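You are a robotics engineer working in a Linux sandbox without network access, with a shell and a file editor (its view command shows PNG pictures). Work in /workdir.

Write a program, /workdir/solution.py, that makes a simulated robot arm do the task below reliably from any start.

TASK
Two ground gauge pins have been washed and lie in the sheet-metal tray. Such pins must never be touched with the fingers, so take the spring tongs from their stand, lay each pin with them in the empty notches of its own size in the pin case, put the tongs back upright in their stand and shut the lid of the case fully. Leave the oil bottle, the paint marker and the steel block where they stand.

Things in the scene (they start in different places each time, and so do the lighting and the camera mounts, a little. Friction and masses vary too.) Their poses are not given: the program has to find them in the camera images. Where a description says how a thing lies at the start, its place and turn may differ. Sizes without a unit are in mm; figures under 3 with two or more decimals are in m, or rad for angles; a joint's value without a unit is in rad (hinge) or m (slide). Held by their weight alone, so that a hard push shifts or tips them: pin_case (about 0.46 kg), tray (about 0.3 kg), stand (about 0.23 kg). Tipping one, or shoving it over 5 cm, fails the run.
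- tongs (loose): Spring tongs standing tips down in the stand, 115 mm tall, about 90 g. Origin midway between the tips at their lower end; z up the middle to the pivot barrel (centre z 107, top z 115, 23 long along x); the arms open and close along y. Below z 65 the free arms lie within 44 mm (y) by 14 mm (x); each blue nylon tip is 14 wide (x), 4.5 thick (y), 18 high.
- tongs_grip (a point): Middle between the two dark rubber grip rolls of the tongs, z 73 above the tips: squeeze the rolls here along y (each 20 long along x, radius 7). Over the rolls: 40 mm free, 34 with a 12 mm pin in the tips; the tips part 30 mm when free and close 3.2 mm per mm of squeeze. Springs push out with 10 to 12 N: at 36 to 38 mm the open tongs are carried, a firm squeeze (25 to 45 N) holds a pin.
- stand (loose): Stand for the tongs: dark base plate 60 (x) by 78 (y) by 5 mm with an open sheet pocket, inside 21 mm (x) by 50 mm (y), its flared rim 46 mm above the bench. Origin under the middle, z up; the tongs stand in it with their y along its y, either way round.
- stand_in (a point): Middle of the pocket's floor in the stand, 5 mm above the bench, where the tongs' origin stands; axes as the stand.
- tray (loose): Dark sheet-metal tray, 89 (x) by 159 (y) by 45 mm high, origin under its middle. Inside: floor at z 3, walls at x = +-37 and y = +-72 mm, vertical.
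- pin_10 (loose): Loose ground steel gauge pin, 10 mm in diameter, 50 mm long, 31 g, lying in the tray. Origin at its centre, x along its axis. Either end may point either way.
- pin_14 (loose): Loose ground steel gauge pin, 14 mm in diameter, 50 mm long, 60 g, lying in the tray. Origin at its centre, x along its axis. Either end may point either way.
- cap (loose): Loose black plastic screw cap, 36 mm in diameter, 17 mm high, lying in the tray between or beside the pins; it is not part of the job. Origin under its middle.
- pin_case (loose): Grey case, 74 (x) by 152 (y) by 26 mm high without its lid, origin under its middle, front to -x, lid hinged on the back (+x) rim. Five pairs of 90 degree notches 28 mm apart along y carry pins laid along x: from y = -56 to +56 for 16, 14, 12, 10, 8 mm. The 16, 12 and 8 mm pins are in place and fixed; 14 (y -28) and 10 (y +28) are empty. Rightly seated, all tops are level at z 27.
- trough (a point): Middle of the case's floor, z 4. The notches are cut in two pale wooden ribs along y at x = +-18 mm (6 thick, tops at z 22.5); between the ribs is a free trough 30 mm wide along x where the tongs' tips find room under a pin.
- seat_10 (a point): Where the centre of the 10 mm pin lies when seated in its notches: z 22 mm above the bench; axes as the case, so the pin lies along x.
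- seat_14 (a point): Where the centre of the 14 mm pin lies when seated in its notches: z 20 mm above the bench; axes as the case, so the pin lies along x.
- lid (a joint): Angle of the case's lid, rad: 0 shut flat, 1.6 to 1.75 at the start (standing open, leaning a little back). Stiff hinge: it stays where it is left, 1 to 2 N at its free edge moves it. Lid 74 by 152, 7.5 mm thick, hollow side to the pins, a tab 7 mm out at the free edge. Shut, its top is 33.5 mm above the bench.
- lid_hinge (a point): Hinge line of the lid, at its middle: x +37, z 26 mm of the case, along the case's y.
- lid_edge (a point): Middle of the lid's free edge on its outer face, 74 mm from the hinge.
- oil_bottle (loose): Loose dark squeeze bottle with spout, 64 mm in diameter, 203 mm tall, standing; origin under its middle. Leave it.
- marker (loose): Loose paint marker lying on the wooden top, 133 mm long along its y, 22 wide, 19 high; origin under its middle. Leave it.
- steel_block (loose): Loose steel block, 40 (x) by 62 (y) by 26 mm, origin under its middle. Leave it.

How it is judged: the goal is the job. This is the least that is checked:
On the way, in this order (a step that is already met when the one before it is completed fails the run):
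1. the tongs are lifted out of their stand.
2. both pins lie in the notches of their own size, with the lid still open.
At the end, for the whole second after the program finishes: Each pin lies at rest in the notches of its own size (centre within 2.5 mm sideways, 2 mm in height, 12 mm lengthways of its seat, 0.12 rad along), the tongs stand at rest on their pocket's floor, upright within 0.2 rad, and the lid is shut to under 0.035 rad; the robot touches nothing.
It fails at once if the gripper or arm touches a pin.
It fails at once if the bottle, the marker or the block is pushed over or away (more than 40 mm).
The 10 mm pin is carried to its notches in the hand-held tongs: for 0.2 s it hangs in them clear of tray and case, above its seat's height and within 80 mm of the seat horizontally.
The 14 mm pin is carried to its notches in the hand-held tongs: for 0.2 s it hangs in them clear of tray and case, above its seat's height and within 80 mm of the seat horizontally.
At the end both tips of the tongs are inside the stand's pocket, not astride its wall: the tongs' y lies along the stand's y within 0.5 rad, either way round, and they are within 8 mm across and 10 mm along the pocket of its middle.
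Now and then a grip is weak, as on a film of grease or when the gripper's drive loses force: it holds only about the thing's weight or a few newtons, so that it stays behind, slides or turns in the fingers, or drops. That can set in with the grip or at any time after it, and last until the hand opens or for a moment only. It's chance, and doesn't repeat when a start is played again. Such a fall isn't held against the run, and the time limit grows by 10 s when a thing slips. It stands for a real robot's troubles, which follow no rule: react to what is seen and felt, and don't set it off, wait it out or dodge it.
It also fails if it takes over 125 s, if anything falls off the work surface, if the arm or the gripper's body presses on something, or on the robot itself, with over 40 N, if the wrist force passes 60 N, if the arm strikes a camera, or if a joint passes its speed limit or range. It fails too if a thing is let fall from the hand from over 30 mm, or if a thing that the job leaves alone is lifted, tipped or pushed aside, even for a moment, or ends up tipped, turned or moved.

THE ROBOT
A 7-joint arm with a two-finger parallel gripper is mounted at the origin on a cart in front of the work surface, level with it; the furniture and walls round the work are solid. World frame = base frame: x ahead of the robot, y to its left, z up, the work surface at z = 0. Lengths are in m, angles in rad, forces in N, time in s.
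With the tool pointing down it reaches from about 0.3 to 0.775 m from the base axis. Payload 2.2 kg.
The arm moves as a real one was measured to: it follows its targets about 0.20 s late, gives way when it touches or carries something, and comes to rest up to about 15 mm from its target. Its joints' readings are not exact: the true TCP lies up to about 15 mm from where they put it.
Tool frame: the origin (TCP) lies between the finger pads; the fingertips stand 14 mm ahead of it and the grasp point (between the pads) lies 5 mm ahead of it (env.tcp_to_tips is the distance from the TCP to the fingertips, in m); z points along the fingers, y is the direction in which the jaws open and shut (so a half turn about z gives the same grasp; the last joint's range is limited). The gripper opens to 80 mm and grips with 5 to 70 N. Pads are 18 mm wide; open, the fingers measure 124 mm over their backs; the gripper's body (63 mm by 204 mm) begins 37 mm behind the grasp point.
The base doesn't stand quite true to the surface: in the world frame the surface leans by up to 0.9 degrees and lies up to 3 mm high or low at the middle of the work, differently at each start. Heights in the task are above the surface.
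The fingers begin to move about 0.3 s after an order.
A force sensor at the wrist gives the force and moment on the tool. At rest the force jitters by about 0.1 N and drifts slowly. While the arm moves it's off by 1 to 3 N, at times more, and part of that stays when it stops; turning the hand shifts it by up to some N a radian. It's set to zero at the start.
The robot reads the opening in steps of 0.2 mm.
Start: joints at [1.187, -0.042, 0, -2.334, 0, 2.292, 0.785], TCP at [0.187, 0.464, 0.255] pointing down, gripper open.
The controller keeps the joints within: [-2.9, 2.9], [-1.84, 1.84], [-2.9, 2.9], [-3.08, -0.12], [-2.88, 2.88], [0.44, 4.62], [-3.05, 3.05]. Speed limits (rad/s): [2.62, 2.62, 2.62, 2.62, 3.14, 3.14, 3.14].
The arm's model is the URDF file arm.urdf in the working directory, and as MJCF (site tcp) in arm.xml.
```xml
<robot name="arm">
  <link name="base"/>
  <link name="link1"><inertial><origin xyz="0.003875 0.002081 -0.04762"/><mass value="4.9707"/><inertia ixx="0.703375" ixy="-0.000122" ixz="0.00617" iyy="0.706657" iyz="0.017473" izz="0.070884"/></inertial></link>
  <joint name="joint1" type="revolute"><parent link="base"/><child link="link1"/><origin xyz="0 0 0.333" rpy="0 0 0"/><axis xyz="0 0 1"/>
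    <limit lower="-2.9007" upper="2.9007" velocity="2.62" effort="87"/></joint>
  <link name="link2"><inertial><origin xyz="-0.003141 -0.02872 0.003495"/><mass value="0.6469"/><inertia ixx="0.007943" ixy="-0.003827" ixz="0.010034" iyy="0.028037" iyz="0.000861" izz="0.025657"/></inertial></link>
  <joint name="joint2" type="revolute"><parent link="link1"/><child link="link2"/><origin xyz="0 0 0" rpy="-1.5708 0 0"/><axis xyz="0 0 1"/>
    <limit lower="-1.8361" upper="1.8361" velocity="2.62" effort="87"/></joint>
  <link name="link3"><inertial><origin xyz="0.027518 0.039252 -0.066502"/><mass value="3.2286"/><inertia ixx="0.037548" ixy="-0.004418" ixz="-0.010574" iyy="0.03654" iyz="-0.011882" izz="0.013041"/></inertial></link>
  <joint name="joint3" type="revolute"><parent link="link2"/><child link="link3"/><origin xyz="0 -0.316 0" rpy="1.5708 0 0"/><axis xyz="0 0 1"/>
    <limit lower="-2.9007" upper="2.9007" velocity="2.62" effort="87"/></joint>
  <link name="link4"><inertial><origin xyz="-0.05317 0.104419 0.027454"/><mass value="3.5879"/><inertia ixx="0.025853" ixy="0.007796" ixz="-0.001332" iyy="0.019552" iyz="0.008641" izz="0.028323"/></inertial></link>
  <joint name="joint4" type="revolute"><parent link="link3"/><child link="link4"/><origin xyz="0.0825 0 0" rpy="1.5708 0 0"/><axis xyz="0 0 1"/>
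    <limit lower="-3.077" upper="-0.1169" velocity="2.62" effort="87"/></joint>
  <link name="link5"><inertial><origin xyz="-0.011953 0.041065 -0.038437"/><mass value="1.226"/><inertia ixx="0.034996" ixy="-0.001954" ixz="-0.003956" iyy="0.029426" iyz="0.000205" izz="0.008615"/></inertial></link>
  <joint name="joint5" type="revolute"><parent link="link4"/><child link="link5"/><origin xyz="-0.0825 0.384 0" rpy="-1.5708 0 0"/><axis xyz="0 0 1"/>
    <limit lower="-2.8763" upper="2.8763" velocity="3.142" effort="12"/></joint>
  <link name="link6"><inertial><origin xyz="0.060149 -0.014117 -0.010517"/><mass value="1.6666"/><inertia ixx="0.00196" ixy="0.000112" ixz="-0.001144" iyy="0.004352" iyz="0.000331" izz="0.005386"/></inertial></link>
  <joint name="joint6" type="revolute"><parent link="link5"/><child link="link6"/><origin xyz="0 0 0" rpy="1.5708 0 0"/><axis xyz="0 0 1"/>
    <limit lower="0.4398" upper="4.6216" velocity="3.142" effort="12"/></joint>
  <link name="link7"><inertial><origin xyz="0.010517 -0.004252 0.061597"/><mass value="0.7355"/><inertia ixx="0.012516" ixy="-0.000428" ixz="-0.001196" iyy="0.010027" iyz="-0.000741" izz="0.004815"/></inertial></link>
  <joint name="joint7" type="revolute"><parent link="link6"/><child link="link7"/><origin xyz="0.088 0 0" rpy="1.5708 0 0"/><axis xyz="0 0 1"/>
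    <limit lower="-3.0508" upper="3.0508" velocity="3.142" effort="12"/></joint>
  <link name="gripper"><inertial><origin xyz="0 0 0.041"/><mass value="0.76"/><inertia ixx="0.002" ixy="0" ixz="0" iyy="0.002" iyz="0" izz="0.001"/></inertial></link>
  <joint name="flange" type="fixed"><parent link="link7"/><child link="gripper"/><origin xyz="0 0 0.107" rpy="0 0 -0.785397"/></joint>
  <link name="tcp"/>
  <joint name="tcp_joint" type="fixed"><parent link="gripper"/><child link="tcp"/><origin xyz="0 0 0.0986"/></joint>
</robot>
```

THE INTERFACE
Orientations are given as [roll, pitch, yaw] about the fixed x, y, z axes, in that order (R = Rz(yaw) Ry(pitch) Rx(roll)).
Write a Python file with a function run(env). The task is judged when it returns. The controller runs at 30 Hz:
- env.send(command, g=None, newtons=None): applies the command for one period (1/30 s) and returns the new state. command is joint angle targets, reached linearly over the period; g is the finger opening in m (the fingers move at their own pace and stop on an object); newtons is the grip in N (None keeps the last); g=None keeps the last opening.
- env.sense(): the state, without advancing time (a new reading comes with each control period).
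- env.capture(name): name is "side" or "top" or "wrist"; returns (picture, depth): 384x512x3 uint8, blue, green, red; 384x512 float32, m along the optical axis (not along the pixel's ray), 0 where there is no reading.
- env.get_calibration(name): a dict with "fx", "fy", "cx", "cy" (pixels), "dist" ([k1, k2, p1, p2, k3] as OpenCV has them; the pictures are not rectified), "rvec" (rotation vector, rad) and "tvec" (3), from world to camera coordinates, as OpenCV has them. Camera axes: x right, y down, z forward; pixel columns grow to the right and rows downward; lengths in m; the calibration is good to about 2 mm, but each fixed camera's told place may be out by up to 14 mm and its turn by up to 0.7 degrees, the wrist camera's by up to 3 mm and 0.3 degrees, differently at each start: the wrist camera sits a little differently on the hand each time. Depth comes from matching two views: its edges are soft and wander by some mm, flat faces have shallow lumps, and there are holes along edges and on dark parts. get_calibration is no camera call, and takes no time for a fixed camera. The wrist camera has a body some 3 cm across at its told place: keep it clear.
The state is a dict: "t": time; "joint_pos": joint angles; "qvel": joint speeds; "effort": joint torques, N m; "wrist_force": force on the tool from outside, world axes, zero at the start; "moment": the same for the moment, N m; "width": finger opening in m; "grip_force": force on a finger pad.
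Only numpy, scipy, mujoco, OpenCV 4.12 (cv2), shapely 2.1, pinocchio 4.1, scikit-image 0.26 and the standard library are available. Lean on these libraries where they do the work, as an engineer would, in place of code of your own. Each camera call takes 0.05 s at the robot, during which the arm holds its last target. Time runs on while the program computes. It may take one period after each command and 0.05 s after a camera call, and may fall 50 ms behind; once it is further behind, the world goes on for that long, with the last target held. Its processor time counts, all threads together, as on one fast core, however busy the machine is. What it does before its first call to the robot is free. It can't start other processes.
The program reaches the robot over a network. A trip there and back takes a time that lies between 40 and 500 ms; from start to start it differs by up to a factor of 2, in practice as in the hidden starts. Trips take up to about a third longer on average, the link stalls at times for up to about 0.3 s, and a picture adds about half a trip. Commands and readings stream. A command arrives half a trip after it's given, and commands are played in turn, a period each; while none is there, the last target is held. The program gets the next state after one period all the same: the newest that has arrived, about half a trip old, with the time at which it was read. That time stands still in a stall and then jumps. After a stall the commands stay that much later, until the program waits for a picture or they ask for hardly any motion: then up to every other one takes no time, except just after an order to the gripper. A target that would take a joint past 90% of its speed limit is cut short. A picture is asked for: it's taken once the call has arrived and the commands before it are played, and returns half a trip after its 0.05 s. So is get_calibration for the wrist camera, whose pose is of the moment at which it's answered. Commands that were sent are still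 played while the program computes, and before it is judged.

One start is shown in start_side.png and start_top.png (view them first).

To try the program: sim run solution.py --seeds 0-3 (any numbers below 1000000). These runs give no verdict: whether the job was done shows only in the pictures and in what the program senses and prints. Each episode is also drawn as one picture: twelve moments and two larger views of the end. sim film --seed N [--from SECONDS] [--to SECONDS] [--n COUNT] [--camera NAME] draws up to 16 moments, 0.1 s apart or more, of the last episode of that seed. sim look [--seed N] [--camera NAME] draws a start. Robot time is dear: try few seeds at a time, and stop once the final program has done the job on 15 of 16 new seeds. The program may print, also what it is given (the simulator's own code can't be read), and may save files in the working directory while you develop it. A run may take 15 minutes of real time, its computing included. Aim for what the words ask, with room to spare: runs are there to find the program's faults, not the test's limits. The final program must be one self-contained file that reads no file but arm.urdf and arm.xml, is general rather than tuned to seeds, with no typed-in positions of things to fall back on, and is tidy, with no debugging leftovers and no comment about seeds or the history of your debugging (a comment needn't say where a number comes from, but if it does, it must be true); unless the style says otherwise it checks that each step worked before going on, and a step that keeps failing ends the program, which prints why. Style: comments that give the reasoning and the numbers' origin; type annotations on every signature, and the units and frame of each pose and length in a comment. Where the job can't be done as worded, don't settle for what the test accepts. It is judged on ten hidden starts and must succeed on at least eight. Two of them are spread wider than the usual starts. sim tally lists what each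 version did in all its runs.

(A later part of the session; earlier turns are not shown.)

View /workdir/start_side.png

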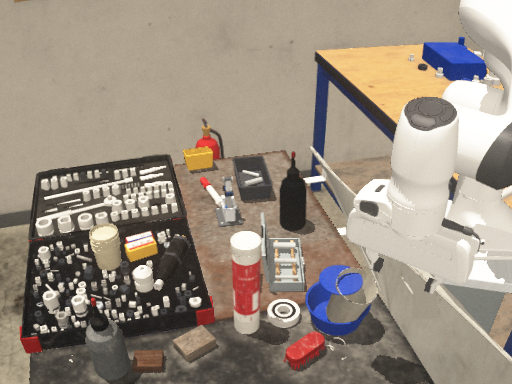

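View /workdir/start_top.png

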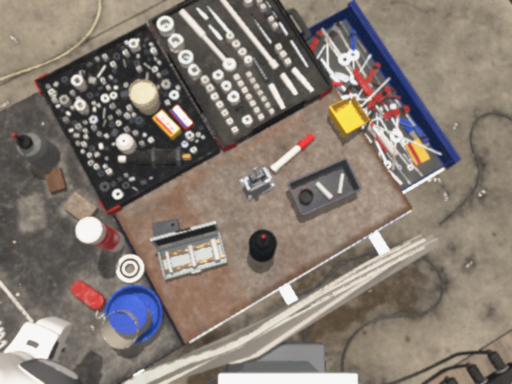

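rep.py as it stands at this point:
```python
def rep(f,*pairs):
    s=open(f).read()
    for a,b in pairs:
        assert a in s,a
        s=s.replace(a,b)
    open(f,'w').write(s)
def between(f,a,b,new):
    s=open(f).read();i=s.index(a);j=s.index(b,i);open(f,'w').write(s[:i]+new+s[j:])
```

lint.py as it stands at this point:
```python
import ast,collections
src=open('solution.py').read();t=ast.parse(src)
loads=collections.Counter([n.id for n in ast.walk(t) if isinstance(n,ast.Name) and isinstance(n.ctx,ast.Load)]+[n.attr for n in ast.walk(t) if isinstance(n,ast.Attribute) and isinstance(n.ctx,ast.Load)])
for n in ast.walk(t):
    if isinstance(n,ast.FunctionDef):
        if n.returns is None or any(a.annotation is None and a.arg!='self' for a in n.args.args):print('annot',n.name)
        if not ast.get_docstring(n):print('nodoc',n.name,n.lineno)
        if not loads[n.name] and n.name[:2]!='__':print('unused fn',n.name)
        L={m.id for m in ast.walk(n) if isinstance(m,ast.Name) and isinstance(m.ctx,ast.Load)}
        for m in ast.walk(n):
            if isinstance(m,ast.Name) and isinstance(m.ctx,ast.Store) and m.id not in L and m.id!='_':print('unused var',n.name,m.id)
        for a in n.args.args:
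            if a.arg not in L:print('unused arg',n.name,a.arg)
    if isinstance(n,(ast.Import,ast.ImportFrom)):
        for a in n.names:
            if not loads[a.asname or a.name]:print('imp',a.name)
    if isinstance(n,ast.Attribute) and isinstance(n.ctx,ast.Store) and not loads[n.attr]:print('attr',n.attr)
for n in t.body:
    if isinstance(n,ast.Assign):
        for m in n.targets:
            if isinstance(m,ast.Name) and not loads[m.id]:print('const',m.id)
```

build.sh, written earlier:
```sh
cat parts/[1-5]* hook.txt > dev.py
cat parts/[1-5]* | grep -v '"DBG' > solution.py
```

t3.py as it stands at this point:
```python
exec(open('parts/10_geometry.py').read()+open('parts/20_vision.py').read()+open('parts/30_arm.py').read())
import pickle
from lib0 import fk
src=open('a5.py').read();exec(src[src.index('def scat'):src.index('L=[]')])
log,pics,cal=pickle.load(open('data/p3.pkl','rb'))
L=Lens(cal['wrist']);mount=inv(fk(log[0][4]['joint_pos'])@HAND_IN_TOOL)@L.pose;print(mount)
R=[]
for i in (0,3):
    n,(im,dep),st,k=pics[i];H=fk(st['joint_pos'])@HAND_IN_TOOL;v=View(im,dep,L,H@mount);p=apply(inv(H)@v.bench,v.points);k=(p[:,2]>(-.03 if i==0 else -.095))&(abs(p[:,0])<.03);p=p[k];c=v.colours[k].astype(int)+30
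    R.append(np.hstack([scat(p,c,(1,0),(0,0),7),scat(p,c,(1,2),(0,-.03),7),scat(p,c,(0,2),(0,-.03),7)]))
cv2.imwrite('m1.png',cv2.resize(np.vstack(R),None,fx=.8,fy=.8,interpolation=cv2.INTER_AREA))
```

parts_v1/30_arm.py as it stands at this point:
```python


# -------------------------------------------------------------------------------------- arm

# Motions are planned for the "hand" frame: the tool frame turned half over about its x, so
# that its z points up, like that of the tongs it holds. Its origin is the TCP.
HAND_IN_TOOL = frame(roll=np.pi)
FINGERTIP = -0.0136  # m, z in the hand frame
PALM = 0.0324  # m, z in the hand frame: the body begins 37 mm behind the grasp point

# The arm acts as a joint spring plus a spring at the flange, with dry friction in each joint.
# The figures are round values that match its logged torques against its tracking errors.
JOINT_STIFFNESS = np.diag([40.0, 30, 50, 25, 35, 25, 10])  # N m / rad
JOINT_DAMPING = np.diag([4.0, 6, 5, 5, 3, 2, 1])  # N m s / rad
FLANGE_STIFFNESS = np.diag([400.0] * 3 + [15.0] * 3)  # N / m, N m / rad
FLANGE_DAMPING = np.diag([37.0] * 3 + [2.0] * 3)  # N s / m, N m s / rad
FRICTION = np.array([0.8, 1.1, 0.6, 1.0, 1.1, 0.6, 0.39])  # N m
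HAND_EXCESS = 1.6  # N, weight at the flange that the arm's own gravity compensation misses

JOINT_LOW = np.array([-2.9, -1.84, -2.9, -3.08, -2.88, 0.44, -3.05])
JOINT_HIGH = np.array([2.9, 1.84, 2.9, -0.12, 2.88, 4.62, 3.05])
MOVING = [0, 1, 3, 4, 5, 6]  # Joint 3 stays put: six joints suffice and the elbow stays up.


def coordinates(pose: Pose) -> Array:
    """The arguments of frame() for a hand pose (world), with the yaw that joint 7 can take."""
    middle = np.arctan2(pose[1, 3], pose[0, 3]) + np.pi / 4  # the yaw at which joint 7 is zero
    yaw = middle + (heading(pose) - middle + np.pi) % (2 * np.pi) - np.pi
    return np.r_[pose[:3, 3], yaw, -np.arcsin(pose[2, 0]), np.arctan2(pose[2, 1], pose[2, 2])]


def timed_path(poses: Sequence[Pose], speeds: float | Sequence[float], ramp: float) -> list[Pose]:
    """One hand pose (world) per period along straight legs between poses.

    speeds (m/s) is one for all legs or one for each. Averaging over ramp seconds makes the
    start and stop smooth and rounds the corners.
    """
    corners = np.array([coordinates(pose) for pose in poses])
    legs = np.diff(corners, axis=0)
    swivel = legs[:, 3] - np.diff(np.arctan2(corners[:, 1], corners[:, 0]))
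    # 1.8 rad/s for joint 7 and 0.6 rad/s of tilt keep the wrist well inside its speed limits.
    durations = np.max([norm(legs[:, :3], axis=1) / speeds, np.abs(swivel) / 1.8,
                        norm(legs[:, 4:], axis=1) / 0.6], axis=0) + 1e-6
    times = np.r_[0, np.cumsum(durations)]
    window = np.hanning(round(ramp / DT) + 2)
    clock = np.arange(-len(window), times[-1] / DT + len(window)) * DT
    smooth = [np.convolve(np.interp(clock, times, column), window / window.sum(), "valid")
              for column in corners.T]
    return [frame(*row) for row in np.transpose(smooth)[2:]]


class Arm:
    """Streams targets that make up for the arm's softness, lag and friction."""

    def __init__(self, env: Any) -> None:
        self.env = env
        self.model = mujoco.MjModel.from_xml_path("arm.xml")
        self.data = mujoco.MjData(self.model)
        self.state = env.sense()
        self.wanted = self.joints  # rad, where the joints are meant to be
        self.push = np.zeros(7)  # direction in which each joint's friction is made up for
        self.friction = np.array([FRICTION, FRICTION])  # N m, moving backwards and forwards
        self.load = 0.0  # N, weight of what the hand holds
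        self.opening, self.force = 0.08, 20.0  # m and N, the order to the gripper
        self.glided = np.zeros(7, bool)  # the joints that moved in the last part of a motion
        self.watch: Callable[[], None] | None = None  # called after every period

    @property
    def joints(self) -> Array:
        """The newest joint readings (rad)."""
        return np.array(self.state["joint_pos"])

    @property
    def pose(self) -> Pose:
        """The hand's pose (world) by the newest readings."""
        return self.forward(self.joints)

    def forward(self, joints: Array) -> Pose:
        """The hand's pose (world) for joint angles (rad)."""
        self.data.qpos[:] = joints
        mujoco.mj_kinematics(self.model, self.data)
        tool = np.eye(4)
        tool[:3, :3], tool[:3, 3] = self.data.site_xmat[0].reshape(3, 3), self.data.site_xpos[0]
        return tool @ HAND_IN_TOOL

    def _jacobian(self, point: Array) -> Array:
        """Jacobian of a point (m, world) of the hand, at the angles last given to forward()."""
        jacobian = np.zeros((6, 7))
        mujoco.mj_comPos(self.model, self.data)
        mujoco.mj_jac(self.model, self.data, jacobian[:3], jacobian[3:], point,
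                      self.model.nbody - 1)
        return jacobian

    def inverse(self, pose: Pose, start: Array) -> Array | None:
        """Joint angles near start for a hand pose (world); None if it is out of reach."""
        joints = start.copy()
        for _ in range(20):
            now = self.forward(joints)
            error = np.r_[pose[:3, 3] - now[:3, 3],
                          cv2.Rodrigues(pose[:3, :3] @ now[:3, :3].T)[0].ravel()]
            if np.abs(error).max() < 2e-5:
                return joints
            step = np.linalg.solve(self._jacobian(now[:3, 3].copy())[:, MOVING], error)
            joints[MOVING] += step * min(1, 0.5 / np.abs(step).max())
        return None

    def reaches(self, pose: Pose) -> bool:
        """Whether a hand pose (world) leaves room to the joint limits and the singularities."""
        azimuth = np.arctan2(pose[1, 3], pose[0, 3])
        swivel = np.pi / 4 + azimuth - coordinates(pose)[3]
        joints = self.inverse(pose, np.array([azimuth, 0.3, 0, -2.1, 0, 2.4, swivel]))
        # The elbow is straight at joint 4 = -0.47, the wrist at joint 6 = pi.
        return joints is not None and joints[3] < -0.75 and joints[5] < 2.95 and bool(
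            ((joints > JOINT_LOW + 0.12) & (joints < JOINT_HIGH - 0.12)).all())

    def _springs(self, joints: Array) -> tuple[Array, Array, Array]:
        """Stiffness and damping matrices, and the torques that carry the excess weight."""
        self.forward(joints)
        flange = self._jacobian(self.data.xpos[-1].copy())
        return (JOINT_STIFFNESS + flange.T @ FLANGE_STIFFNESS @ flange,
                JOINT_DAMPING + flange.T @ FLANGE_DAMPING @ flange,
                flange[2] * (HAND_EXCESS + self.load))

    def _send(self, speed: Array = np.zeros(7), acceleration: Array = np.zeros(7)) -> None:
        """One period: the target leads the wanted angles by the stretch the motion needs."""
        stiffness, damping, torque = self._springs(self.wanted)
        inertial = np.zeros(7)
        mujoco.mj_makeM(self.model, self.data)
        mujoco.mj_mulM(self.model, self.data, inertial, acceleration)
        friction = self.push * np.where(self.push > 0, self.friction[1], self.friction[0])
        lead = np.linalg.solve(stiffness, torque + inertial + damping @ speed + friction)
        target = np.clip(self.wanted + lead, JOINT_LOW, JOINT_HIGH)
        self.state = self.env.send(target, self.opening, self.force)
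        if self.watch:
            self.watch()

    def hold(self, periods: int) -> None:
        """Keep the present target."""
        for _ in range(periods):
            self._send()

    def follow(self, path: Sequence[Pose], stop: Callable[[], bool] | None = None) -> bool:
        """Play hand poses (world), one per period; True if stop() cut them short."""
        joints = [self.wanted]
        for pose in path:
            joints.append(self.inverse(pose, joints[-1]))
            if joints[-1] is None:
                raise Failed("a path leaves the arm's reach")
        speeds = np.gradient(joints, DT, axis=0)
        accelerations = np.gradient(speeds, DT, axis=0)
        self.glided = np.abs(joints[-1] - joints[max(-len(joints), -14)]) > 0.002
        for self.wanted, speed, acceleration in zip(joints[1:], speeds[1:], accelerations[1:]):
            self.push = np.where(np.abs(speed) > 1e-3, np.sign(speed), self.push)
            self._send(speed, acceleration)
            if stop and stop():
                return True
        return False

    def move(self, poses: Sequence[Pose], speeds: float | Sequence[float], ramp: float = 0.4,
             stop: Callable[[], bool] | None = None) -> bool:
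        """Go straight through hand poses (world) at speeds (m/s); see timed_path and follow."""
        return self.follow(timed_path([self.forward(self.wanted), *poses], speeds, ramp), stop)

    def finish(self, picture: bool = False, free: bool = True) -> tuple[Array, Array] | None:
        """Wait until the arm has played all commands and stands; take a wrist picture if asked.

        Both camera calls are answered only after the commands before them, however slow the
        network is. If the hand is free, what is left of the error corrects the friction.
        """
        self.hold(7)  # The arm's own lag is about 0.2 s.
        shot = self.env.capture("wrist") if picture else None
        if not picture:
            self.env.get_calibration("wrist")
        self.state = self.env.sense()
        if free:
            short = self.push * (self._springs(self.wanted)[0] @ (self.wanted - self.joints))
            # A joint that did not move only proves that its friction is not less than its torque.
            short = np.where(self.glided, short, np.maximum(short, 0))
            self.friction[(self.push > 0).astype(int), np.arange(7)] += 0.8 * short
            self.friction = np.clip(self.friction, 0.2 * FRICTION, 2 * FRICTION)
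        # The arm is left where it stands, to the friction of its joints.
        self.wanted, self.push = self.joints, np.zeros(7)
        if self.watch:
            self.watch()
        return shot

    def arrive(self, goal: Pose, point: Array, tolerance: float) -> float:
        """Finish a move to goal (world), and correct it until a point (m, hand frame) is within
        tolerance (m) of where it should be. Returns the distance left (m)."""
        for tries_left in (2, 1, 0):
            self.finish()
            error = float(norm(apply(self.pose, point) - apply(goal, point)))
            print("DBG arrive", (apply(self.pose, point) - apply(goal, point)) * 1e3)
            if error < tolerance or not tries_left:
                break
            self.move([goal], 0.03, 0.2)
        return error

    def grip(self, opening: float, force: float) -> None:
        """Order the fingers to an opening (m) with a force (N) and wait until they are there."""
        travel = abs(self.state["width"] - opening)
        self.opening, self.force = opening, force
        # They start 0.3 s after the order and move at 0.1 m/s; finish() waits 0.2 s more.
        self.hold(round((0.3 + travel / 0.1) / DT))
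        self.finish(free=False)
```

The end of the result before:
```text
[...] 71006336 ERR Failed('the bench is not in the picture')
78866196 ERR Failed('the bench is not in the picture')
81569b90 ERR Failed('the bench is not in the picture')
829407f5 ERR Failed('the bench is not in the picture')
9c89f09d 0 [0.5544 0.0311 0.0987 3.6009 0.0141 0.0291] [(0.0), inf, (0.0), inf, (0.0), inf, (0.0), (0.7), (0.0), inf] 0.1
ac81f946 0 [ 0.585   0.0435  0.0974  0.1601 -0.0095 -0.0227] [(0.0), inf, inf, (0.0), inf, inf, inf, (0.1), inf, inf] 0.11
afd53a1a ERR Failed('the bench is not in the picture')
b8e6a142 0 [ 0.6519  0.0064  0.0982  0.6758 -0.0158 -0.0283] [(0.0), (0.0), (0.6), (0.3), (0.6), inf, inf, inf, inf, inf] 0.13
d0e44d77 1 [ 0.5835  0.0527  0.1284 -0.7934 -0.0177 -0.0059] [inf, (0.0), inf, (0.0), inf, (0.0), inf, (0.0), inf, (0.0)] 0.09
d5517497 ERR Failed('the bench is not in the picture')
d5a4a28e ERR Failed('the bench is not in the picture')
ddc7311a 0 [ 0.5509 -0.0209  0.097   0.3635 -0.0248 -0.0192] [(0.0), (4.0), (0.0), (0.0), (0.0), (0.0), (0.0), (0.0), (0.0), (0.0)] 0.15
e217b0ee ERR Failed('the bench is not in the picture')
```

```bash
cd /workdir && python - <<'E'
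from rep import *
rep('parts/30_arm.py',('''        azimuth = np.arctan2(pose[1, 3], pose[0, 3])
        last =''','''        if abs(swivel(pose)) > 2.95:  # A small correction could call for a whole turn.
            return False
        azimuth = np.arctan2(pose[1, 3], pose[0, 3])
        last ='''))
E
sh build.sh; sim run dev.py --seeds 7 > logs/7.txt; sed -E 's/([0-9]\.[0-9]{3})[0-9]+/\1/g' logs/7.txt | grep -vE "DBG (refit (case|tray|bottle)|arrive|rolls|tips|fit tongs|pin|pick|place|held|seated)"
```

```text
seed 7: ran (101.47 s, 1.87 s of it while the program computed)
  peaks (forces smoothed over 0.04 s; joint_speed as a share of its limit): {'wrist_N': 10.5, 'joint_speed': 0.63}
  printed:
    /workdir/dev.py:635: RuntimeWarning: invalid value encountered in divide
      x, y, _ = np.r_[pose[:2, 3] / norm(pose[:2, 3]), -1] @ pose[:3, :3]
    4.3 DBG mount [-1.230  1.858 -0.798] 1.0 5790 51.0
    4.3 DBG refit stand 374 0.76 [-7.656  2.296  0.    ] 0.009
    4.3 DBG travel [ 0.535 -0.086  0.130  0.767 -0.880 -0.032] via [ 0.558 -0.036  0.378] ends [20. 20.] pen 0.0
    8.1 DBG refit stand 3302 0.95 [ 1.401  7.735  -4.026] -0.002
    8.1 DBG tongs 3421 [ 0.577 -0.048  0.004] [-0.028  0.049  0.998] [-0.677  0.733 -0.055] [-0.762 -4.772  4.437]
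    11.0 DBG grip 0.037 10.915
    11.9 DBG travel [ 0.499  0.015  0.143  0.749 -0.868 -0.002] via [ 0.533 -0.017  0.148] ends [20. 20.] pen 0.0
    16.2 DBG lowered [ 0.114 -0.142 -0.027] False
    18.2 DBG travel [ 0.504  0.019  0.157  0.746 -0.012  0.000] via [0.484 0.001 0.157] ends [20. 20.] pen 0.0
    21.0 DBG refit stand 4747 1.0 [ 3.361 -2.779  3.433] -0.014
    21.0 DBG tongs 3149 [ 0.513  0.016 -0.000] [-0.035  0.025  0.999 ] [ 0.678 -0.733  0.042] [-8.536 88.475 -0.770]
    23.9 DBG grip 0.037 10.931
    24.8 DBG travel [ 0.513 -0.192  0.181  0.430 -0.017  -0.016] via [ 0.510 -0.086  0.181] ends [20. 20.] pen 0.0
    26.9 DBG travel [ 0.516 -0.138  0.143  0.448  0.000 -0.038] via [ 0.514 -0.165  0.181 ] ends [20.     10.320] pen 0.0
    31.3 DBG lowered [ 0.183 -0.065  0.109] False
    31.3 DBG at pin [-0.133  0.144  6.194]
    32.2 DBG squeeze 0.033 34.998
    33.1 DBG travel [ 0.489  0.172  0.145  0.289 -0.008 -0.037] via [0.503 0.017 0.181] ends [17.201 18.563] pen 0.0
    38.1 DBG lowered [-0.311  0.043  0.440] False
    40.8 DBG lid 4339 1.621 0.998
    40.8 Done: lay the 14 mm pin.
    40.8 DBG travel [ 0.533 -0.181  0.143  0.485 -0.003 -0.036 ] via [ 0.510 -0.000  0.163] ends [20. 20.] pen 0.0
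    46.8 DBG lowered [ 0.099 -0.005  0.228] False
    46.8 DBG at pin [-0.087  0.053  4.073]
    47.8 DBG squeeze 0.032 34.998
    48.7 DBG travel [ 0.469  0.232  0.152  0.328 -0.016 -0.026 ] via [0.432 0.015 0.152] ends [18.711 17.176] pen 0.0
    53.9 DBG lowered [ 1.110 -1.256  1.326] False
    56.6 DBG lid 4918 1.620 0.998
    56.6 Done: lay the 10 mm pin.
    56.6 DBG travel [ 0.393  0.116  0.147   0.331  0.006 -0.024] via [0.431 0.175 0.168] ends [20. 20.] pen 0.0
    61.2 DBG lowered [ 0.754 -0.067  0.580] False
    63.3 DBG travel [ 0.442   0.133  0.124  3.474 -0.844  0.001] via [0.416  0.125 0.156] ends [20. 20.] pen 0.069
    68.2 DBG refit stand 0 0.0 [-0.026  0.080  4.606] 0.0
    68.2 DBG tongs 3301 [ 0.397  0.113 -0.000] [ 0.012 -0.044  0.998] [-0.346   0.937  0.045] [-30.928  237.916   -0.429]
    70.9 DBG grip 0.037 10.923
    71.8 DBG travel [ 0.570 -0.049  0.149  0.753 -0.886  -0.033] via [ 0.437 -0.018  0.149] ends [20.     18.393] pen 0.030
    74.5 DBG refit stand 1079 0.98 [-1.413  2.188 -2.090] 0.112
    77.6 DBG lowered [0.161 0.091 0.381] False
    80.3 DBG refit stand 3390 0.95 [-2.653  1.065 -1.227] -0.105
    80.3 DBG tongs 3509 [ 0.578 -0.047  0.004] [-0.024  0.030  0.999] [ 0.753 -0.656  0.039 ] [ 1.613 -5.391  4.129]
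    80.3 Done: put the tongs back.
    80.3 DBG travel [0.529 0.199 0.153 1.908  0.2    0.022] via [0.464 0.055 0.153] ends [20. 20.] pen 0.0
    83.6 DBG lid 5659 1.619 1.0
    86.2 DBG lowered [ 0.174 -0.061  0.219] False
    89.7 DBG turned 0.006 [-1.311 -0.396  3.772 ]
    91.5 DBG lid path [nan -0.  0.] 0 0.0
    91.5 DBG travel [ 0.512  0.216  0.165  1.9     0.006 -0.033] via [0.496 0.198 0.165] ends [ 9.189 20.    ] pen 0.0
    94.3 DBG lid 15246 1.131 0.997
    94.3 DBG lid path [nan -0.  0.] 0 0.0
    98.3 DBG pressed [-3.943 -1.271  9.232] [ 0.013 -0.311 -0.694]
    100.0 DBG lid 20092 0.000 0.994
    100.0 Done: shut the lid.
    100.0 DBG friction [0.611 1.067 0.6    1.123 1.199 0.801 0.390 0.939 1.207 0.6    0.732 1.227 0.440 0.384]
    DUMP 2e82a989
seed 7 drawn, picture: /workdir/pics/film_58_7.png
1 run
```

```bash
cd /workdir && python - <<'E'
from rep import *
rep('parts/30_arm.py',('''    x, y, _ = np.r_[pose[:2, 3] / norm(pose[:2, 3]), -1] @ pose[:3, :3]
''','''    x, y, _ = np.r_[pose[:2, 3], -norm(pose[:2, 3])] @ pose[:3, :3]
'''))
E
sh build.sh; python -m pyflakes solution.py; python lint.py | grep -v nodoc; awk 'length>100{print FILENAME":"FNR": "length}' solution.py; grep -n -i "seed\|debug\|DBG" solution.py; sim run solution.py --seeds 100-103
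```

```text
imp annotations
unused fn run
seed 100: ran (71.13 s, 1.75 s of it while the program computed)
  peaks (forces smoothed over 0.04 s; joint_speed as a share of its limit): {'wrist_N': 8.74, 'joint_speed': 0.62}
  printed:
    Done: lay the 14 mm pin.
    Done: lay the 10 mm pin.
    Done: put the tongs back.
    Done: shut the lid.
seed 101: ran (71.31 s, 1.73 s of it while the program computed)
  peaks (forces smoothed over 0.04 s; joint_speed as a share of its limit): {'wrist_N': 9.41, 'joint_speed': 0.62}
  printed:
    Done: lay the 14 mm pin.
    Done: lay the 10 mm pin.
    Done: put the tongs back.
    Done: shut the lid.
seed 102: ran (70.61 s, 1.87 s of it while the program computed)
  peaks (forces smoothed over 0.04 s; joint_speed as a share of its limit): {'wrist_N': 10.35, 'joint_speed': 0.62}
  printed:
    Done: lay the 14 mm pin.
    Done: lay the 10 mm pin.
    Done: put the tongs back.
    Done: shut the lid.
seed 103: ran (71.29 s, 1.54 s of it while the program computed)
  peaks (forces smoothed over 0.04 s; joint_speed as a share of its limit): {'wrist_N': 9.84, 'joint_speed': 0.62}
  printed:
    Done: lay the 14 mm pin.
    Done: lay the 10 mm pin.
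    Done: put the tongs back.
    Done: shut the lid.
seed 100 drawn, picture: /workdir/pics/film_62_100.png
seed 101 drawn, picture: /workdir/pics/film_62_101.png
seed 102 drawn, picture: /workdir/pics/film_62_102.png
seed 103 drawn, picture: /workdir/pics/film_62_103.png
4 run
```

View /workdir/pics/film_62_100.png

```bash
cd /workdir && sim run solution.py --seeds 104-107; sim tally | tail -12
```

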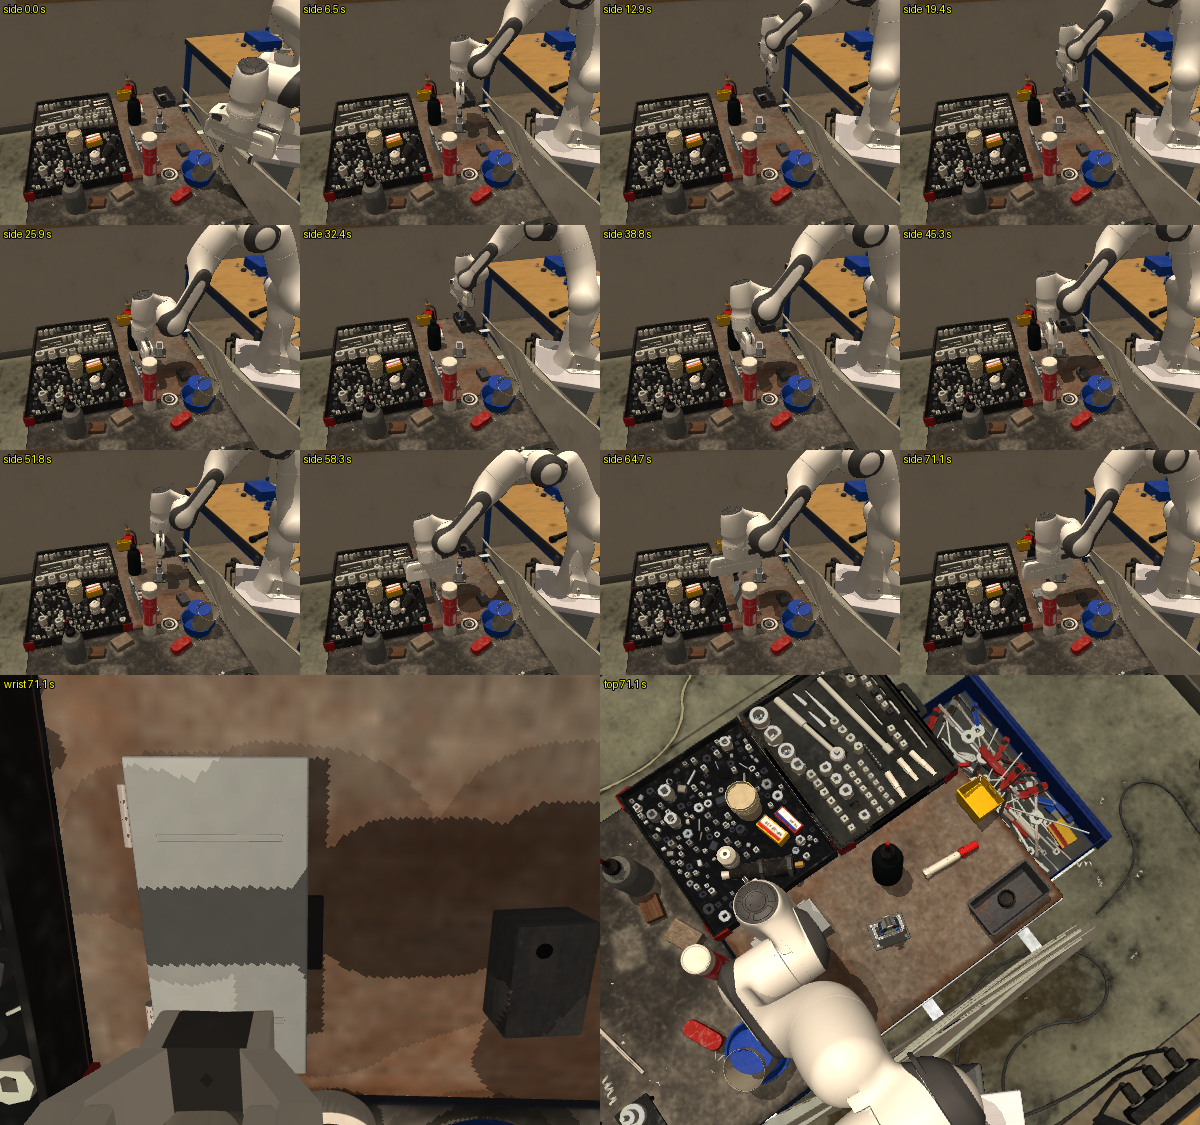

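```text
seed 104: ran (71.64 s, 2.08 s of it while the program computed)
  peaks (forces smoothed over 0.04 s; joint_speed as a share of its limit): {'wrist_N': 13.11, 'joint_speed': 0.63}
  printed:
    Done: lay the 14 mm pin.
    Done: lay the 10 mm pin.
    Done: put the tongs back.
    Done: shut the lid.
seed 105: ran (75.97 s, 1.85 s of it while the program computed)
  peaks (forces smoothed over 0.04 s; joint_speed as a share of its limit): {'wrist_N': 12.67, 'joint_speed': 0.62}
  printed:
    Done: lay the 14 mm pin.
    Done: lay the 10 mm pin.
    Done: put the tongs back.
    Done: shut the lid.
seed 106: ran (76.34 s, 1.62 s of it while the program computed)
  peaks (forces smoothed over 0.04 s; joint_speed as a share of its limit): {'wrist_N': 11.86, 'joint_speed': 0.63}
  printed:
    Done: lay the 14 mm pin.
    Done: lay the 10 mm pin.
    Trouble while trying to put the tongs back: the hand met something on its way down.
    Done: put the tongs back.
    Done: shut the lid.
seed 107: ran (67.97 s, 1.76 s of it while the program computed)
  peaks (forces smoothed over 0.04 s; joint_speed as a share of its limit): {'wrist_N': 8.14, 'joint_speed': 0.62}
  printed:
    Done: lay the 14 mm pin.
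    Done: lay the 10 mm pin.
    Done: put the tongs back.
    Done: shut the lid.
seed 104 drawn, picture: /workdir/pics/film_66_104.png
seed 105 drawn, picture: /workdir/pics/film_66_105.png
seed 106 drawn, picture: /workdir/pics/film_66_106.png
seed 107 drawn, picture: /workdir/pics/film_66_107.png
4 run
version 11, dev.py: 2 runs, on seeds 7-8; peak wrist force 4 N, highest fall 134 mm, largest shift of a thing to be left alone 0 mm
version 12, dev.py: 2 runs, on seeds 3,19; peak wrist force 12 N, highest fall 72 mm, largest shift of a thing to be left alone 0 mm
version 13, dev.py: 1 runs, on seeds 14; peak wrist force 2 N, highest fall 40 mm, largest shift of a thing to be left alone 26 mm
version 14, dev.py: 1 runs, on seeds 14; peak wrist force 2 N, highest fall 58 mm, largest shift of a thing to be left alone 0 mm
version 15, dev.py: 1 runs, on seeds 20; peak wrist force 3 N, highest fall 802 mm, largest shift of a thing to be left alone 1 mm
version 16, dev2.py: 1 runs, on seeds 14; peak wrist force 10 N, highest fall 0 mm, largest shift of a thing to be left alone 0 mm
version 17, dev2.py: 1 runs, on seeds 14; peak wrist force 2 N, highest fall 80 mm, largest shift of a thing to be left alone 0 mm
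version 18, dev2.py: 1 runs, on seeds 14; peak wrist force 2 N, highest fall 20 mm, largest shift of a thing to be left alone 0 mm
version 19, dev2.py: 1 runs, on seeds 14; peak wrist force 2 N, highest fall 0 mm, largest shift of a thing to be left alone 0 mm
version 20, dev.py: 1 runs, on seeds 7; peak wrist force 2 N, highest fall 0 mm, largest shift of a thing to be left alone 0 mm
version 21, dev.py: 1 runs, on seeds 7; peak wrist force 10 N, highest fall 1 mm, largest shift of a thing to be left alone 0 mm
version 22, solution.py as it stands: 8 runs, on seeds 100-107; peak wrist force 13 N, highest fall 3 mm, largest shift of a thing to be left alone 0 mm
```

```bash
cd /workdir && sim film --seed 106 --from 46 --to 59 --n 16 --camera wrist; sim run solution.py --seeds 108-111
```

```text
picture: /workdir/pics/part_3_106.png
seed 108: ran (69.75 s, 1.92 s of it while the program computed)
  peaks (forces smoothed over 0.04 s; joint_speed as a share of its limit): {'wrist_N': 11.3, 'joint_speed': 0.63}
  printed:
    Done: lay the 14 mm pin.
    Done: lay the 10 mm pin.
    Done: put the tongs back.
    Done: shut the lid.
seed 109: ran (73.8 s, 1.82 s of it while the program computed)
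  peaks (forces smoothed over 0.04 s; joint_speed as a share of its limit): {'wrist_N': 12.29, 'joint_speed': 0.63}
  printed:
    Done: lay the 14 mm pin.
    Done: lay the 10 mm pin.
    Done: put the tongs back.
    Done: shut the lid.
seed 110: ran (72.03 s, 2.35 s of it while the program computed)
  peaks (forces smoothed over 0.04 s; joint_speed as a share of its limit): {'wrist_N': 10.84, 'joint_speed': 0.63}
  printed:
    Done: lay the 14 mm pin.
    Done: lay the 10 mm pin.
    Done: put the tongs back.
    Done: shut the lid.
seed 111: ran (71.06 s, 1.42 s of it while the program computed)
  peaks (forces smoothed over 0.04 s; joint_speed as a share of its limit): {'wrist_N': 9.2, 'joint_speed': 0.62}
  printed:
    Done: lay the 14 mm pin.
    Done: lay the 10 mm pin.
    Done: put the tongs back.
    Done: shut the lid.
seed 108 drawn, picture: /workdir/pics/film_70_108.png
seed 109 drawn, picture: /workdir/pics/film_70_109.png
seed 110 drawn, picture: /workdir/pics/film_70_110.png
seed 111 drawn, picture: /workdir/pics/film_70_111.png
4 run
```

View /workdir/pics/part_3_106.png

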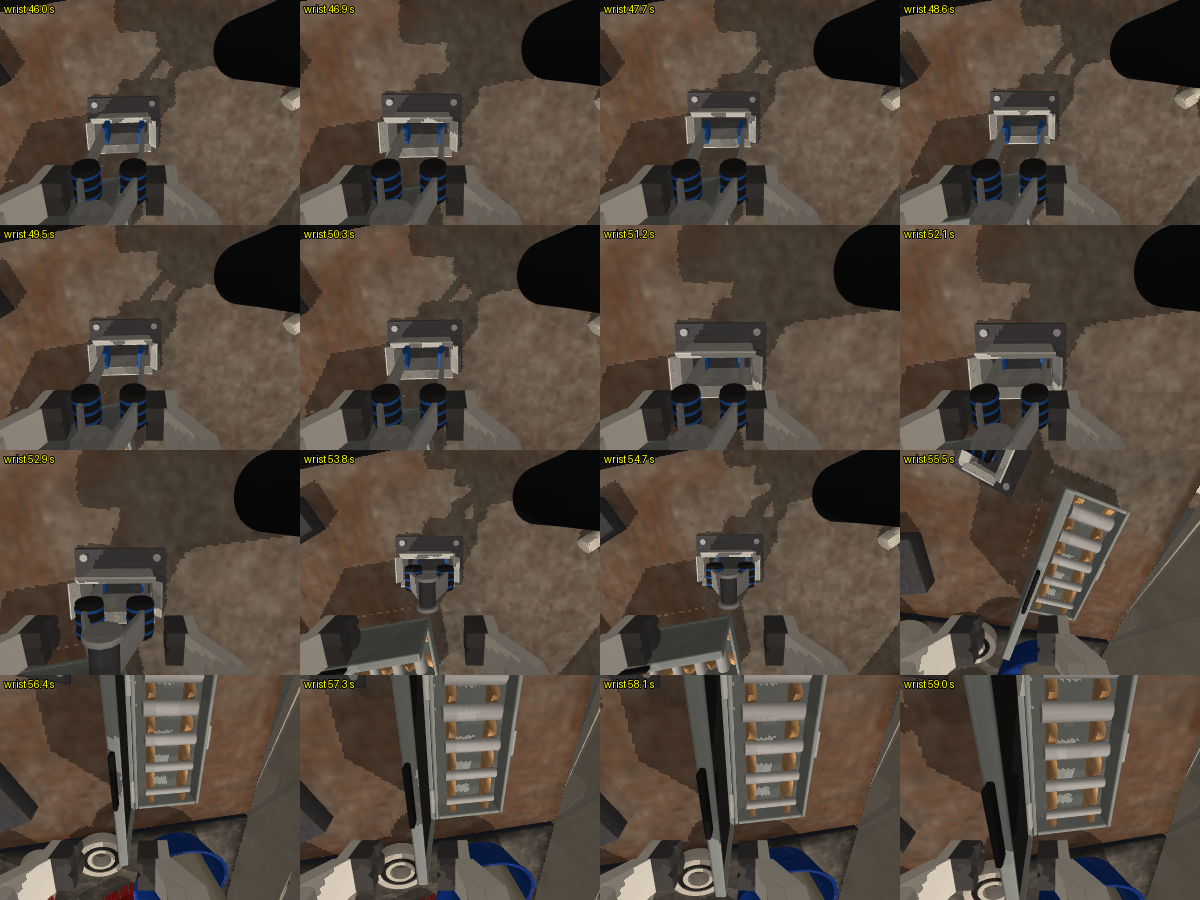

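```bash
cd /workdir && sim run solution.py --seeds 112-115; sim tally | tail -1; python - <<'E'
import cv2,glob,numpy as np
ims=[]
for s in range(100,116):
    f=sorted(glob.glob(f'pics/film_*_{s}.png'))[-1];im=cv2.imread(f)[675:]
    w=cv2.resize(im[:,:600],(240,180),interpolation=cv2.INTER_AREA);t=cv2.resize(im[60:400,660:1113],(240,180),interpolation=cv2.INTER_AREA)
    x=np.hstack([w,t]);x=cv2.convertScaleAbs(x,alpha=1.4);cv2.putText(x,str(s),(4,18),0,.6,(0,255,255),2);ims.append(x)
cv2.imwrite('m1.png',np.vstack([np.hstack(ims[i:i+4]) for i in range(0,16,4)]))
E
```

View /workdir/m1.png

```text
seed 112: ran (70.66 s, 2.32 s of it while the program computed)
  peaks (forces smoothed over 0.04 s; joint_speed as a share of its limit): {'wrist_N': 9.3, 'joint_speed': 0.63}
  printed:
    Done: lay the 14 mm pin.
    Done: lay the 10 mm pin.
    Done: put the tongs back.
    Done: shut the lid.
seed 113: ran (72.78 s, 1.47 s of it while the program computed)
  peaks (forces smoothed over 0.04 s; joint_speed as a share of its limit): {'wrist_N': 9.54, 'joint_speed': 0.62}
  printed:
    Done: lay the 14 mm pin.
    Done: lay the 10 mm pin.
    Done: put the tongs back.
    Done: shut the lid.
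seed 114: ran (66.95 s, 1.53 s of it while the program computed)
  peaks (forces smoothed over 0.04 s; joint_speed as a share of its limit): {'wrist_N': 9.17, 'joint_speed': 0.62}
  printed:
    Done: lay the 14 mm pin.
    Done: lay the 10 mm pin.
    Done: put the tongs back.
    Done: shut the lid.
seed 115: ran (69.78 s, 1.44 s of it while the program computed)
  peaks (forces smoothed over 0.04 s; joint_speed as a share of its limit): {'wrist_N': 10.46, 'joint_speed': 0.62}
  printed:
    Done: lay the 14 mm pin.
    Done: lay the 10 mm pin.
    Done: put the tongs back.
    Done: shut the lid.
seed 112 drawn, picture: /workdir/pics/film_74_112.png
seed 113 drawn, picture: /workdir/pics/film_74_113.png
seed 114 drawn, picture: /workdir/pics/film_74_114.png
seed 115 drawn, picture: /workdir/pics/film_74_115.png
4 run
version 22, solution.py as it stands: 16 runs, on seeds 100-115; peak wrist force 13 N, highest fall 4 mm, largest shift of a thing to be left alone 0 mm
```

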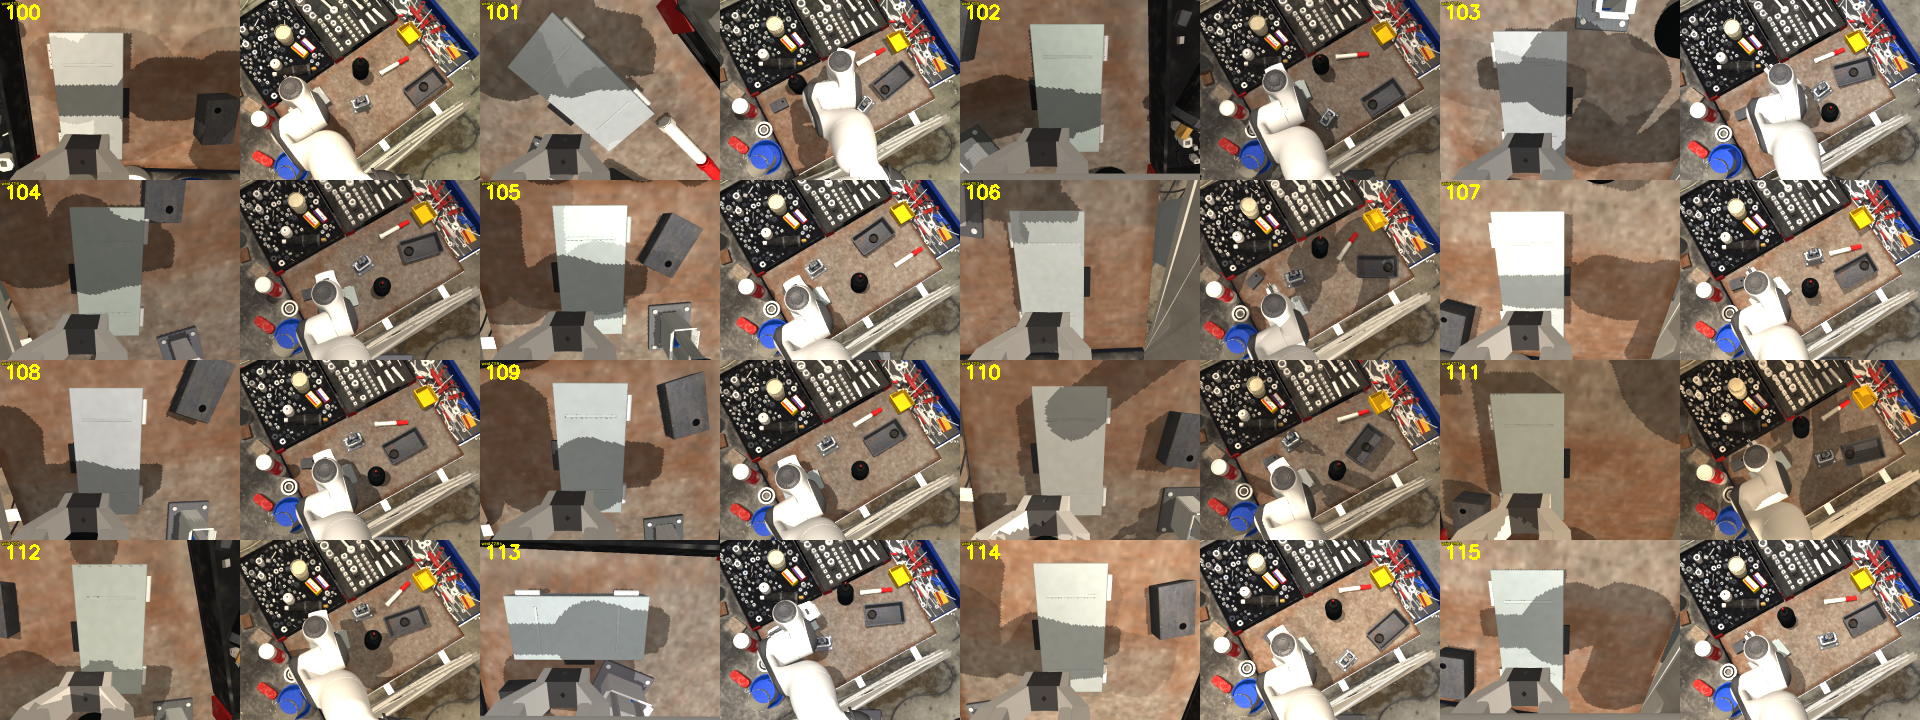

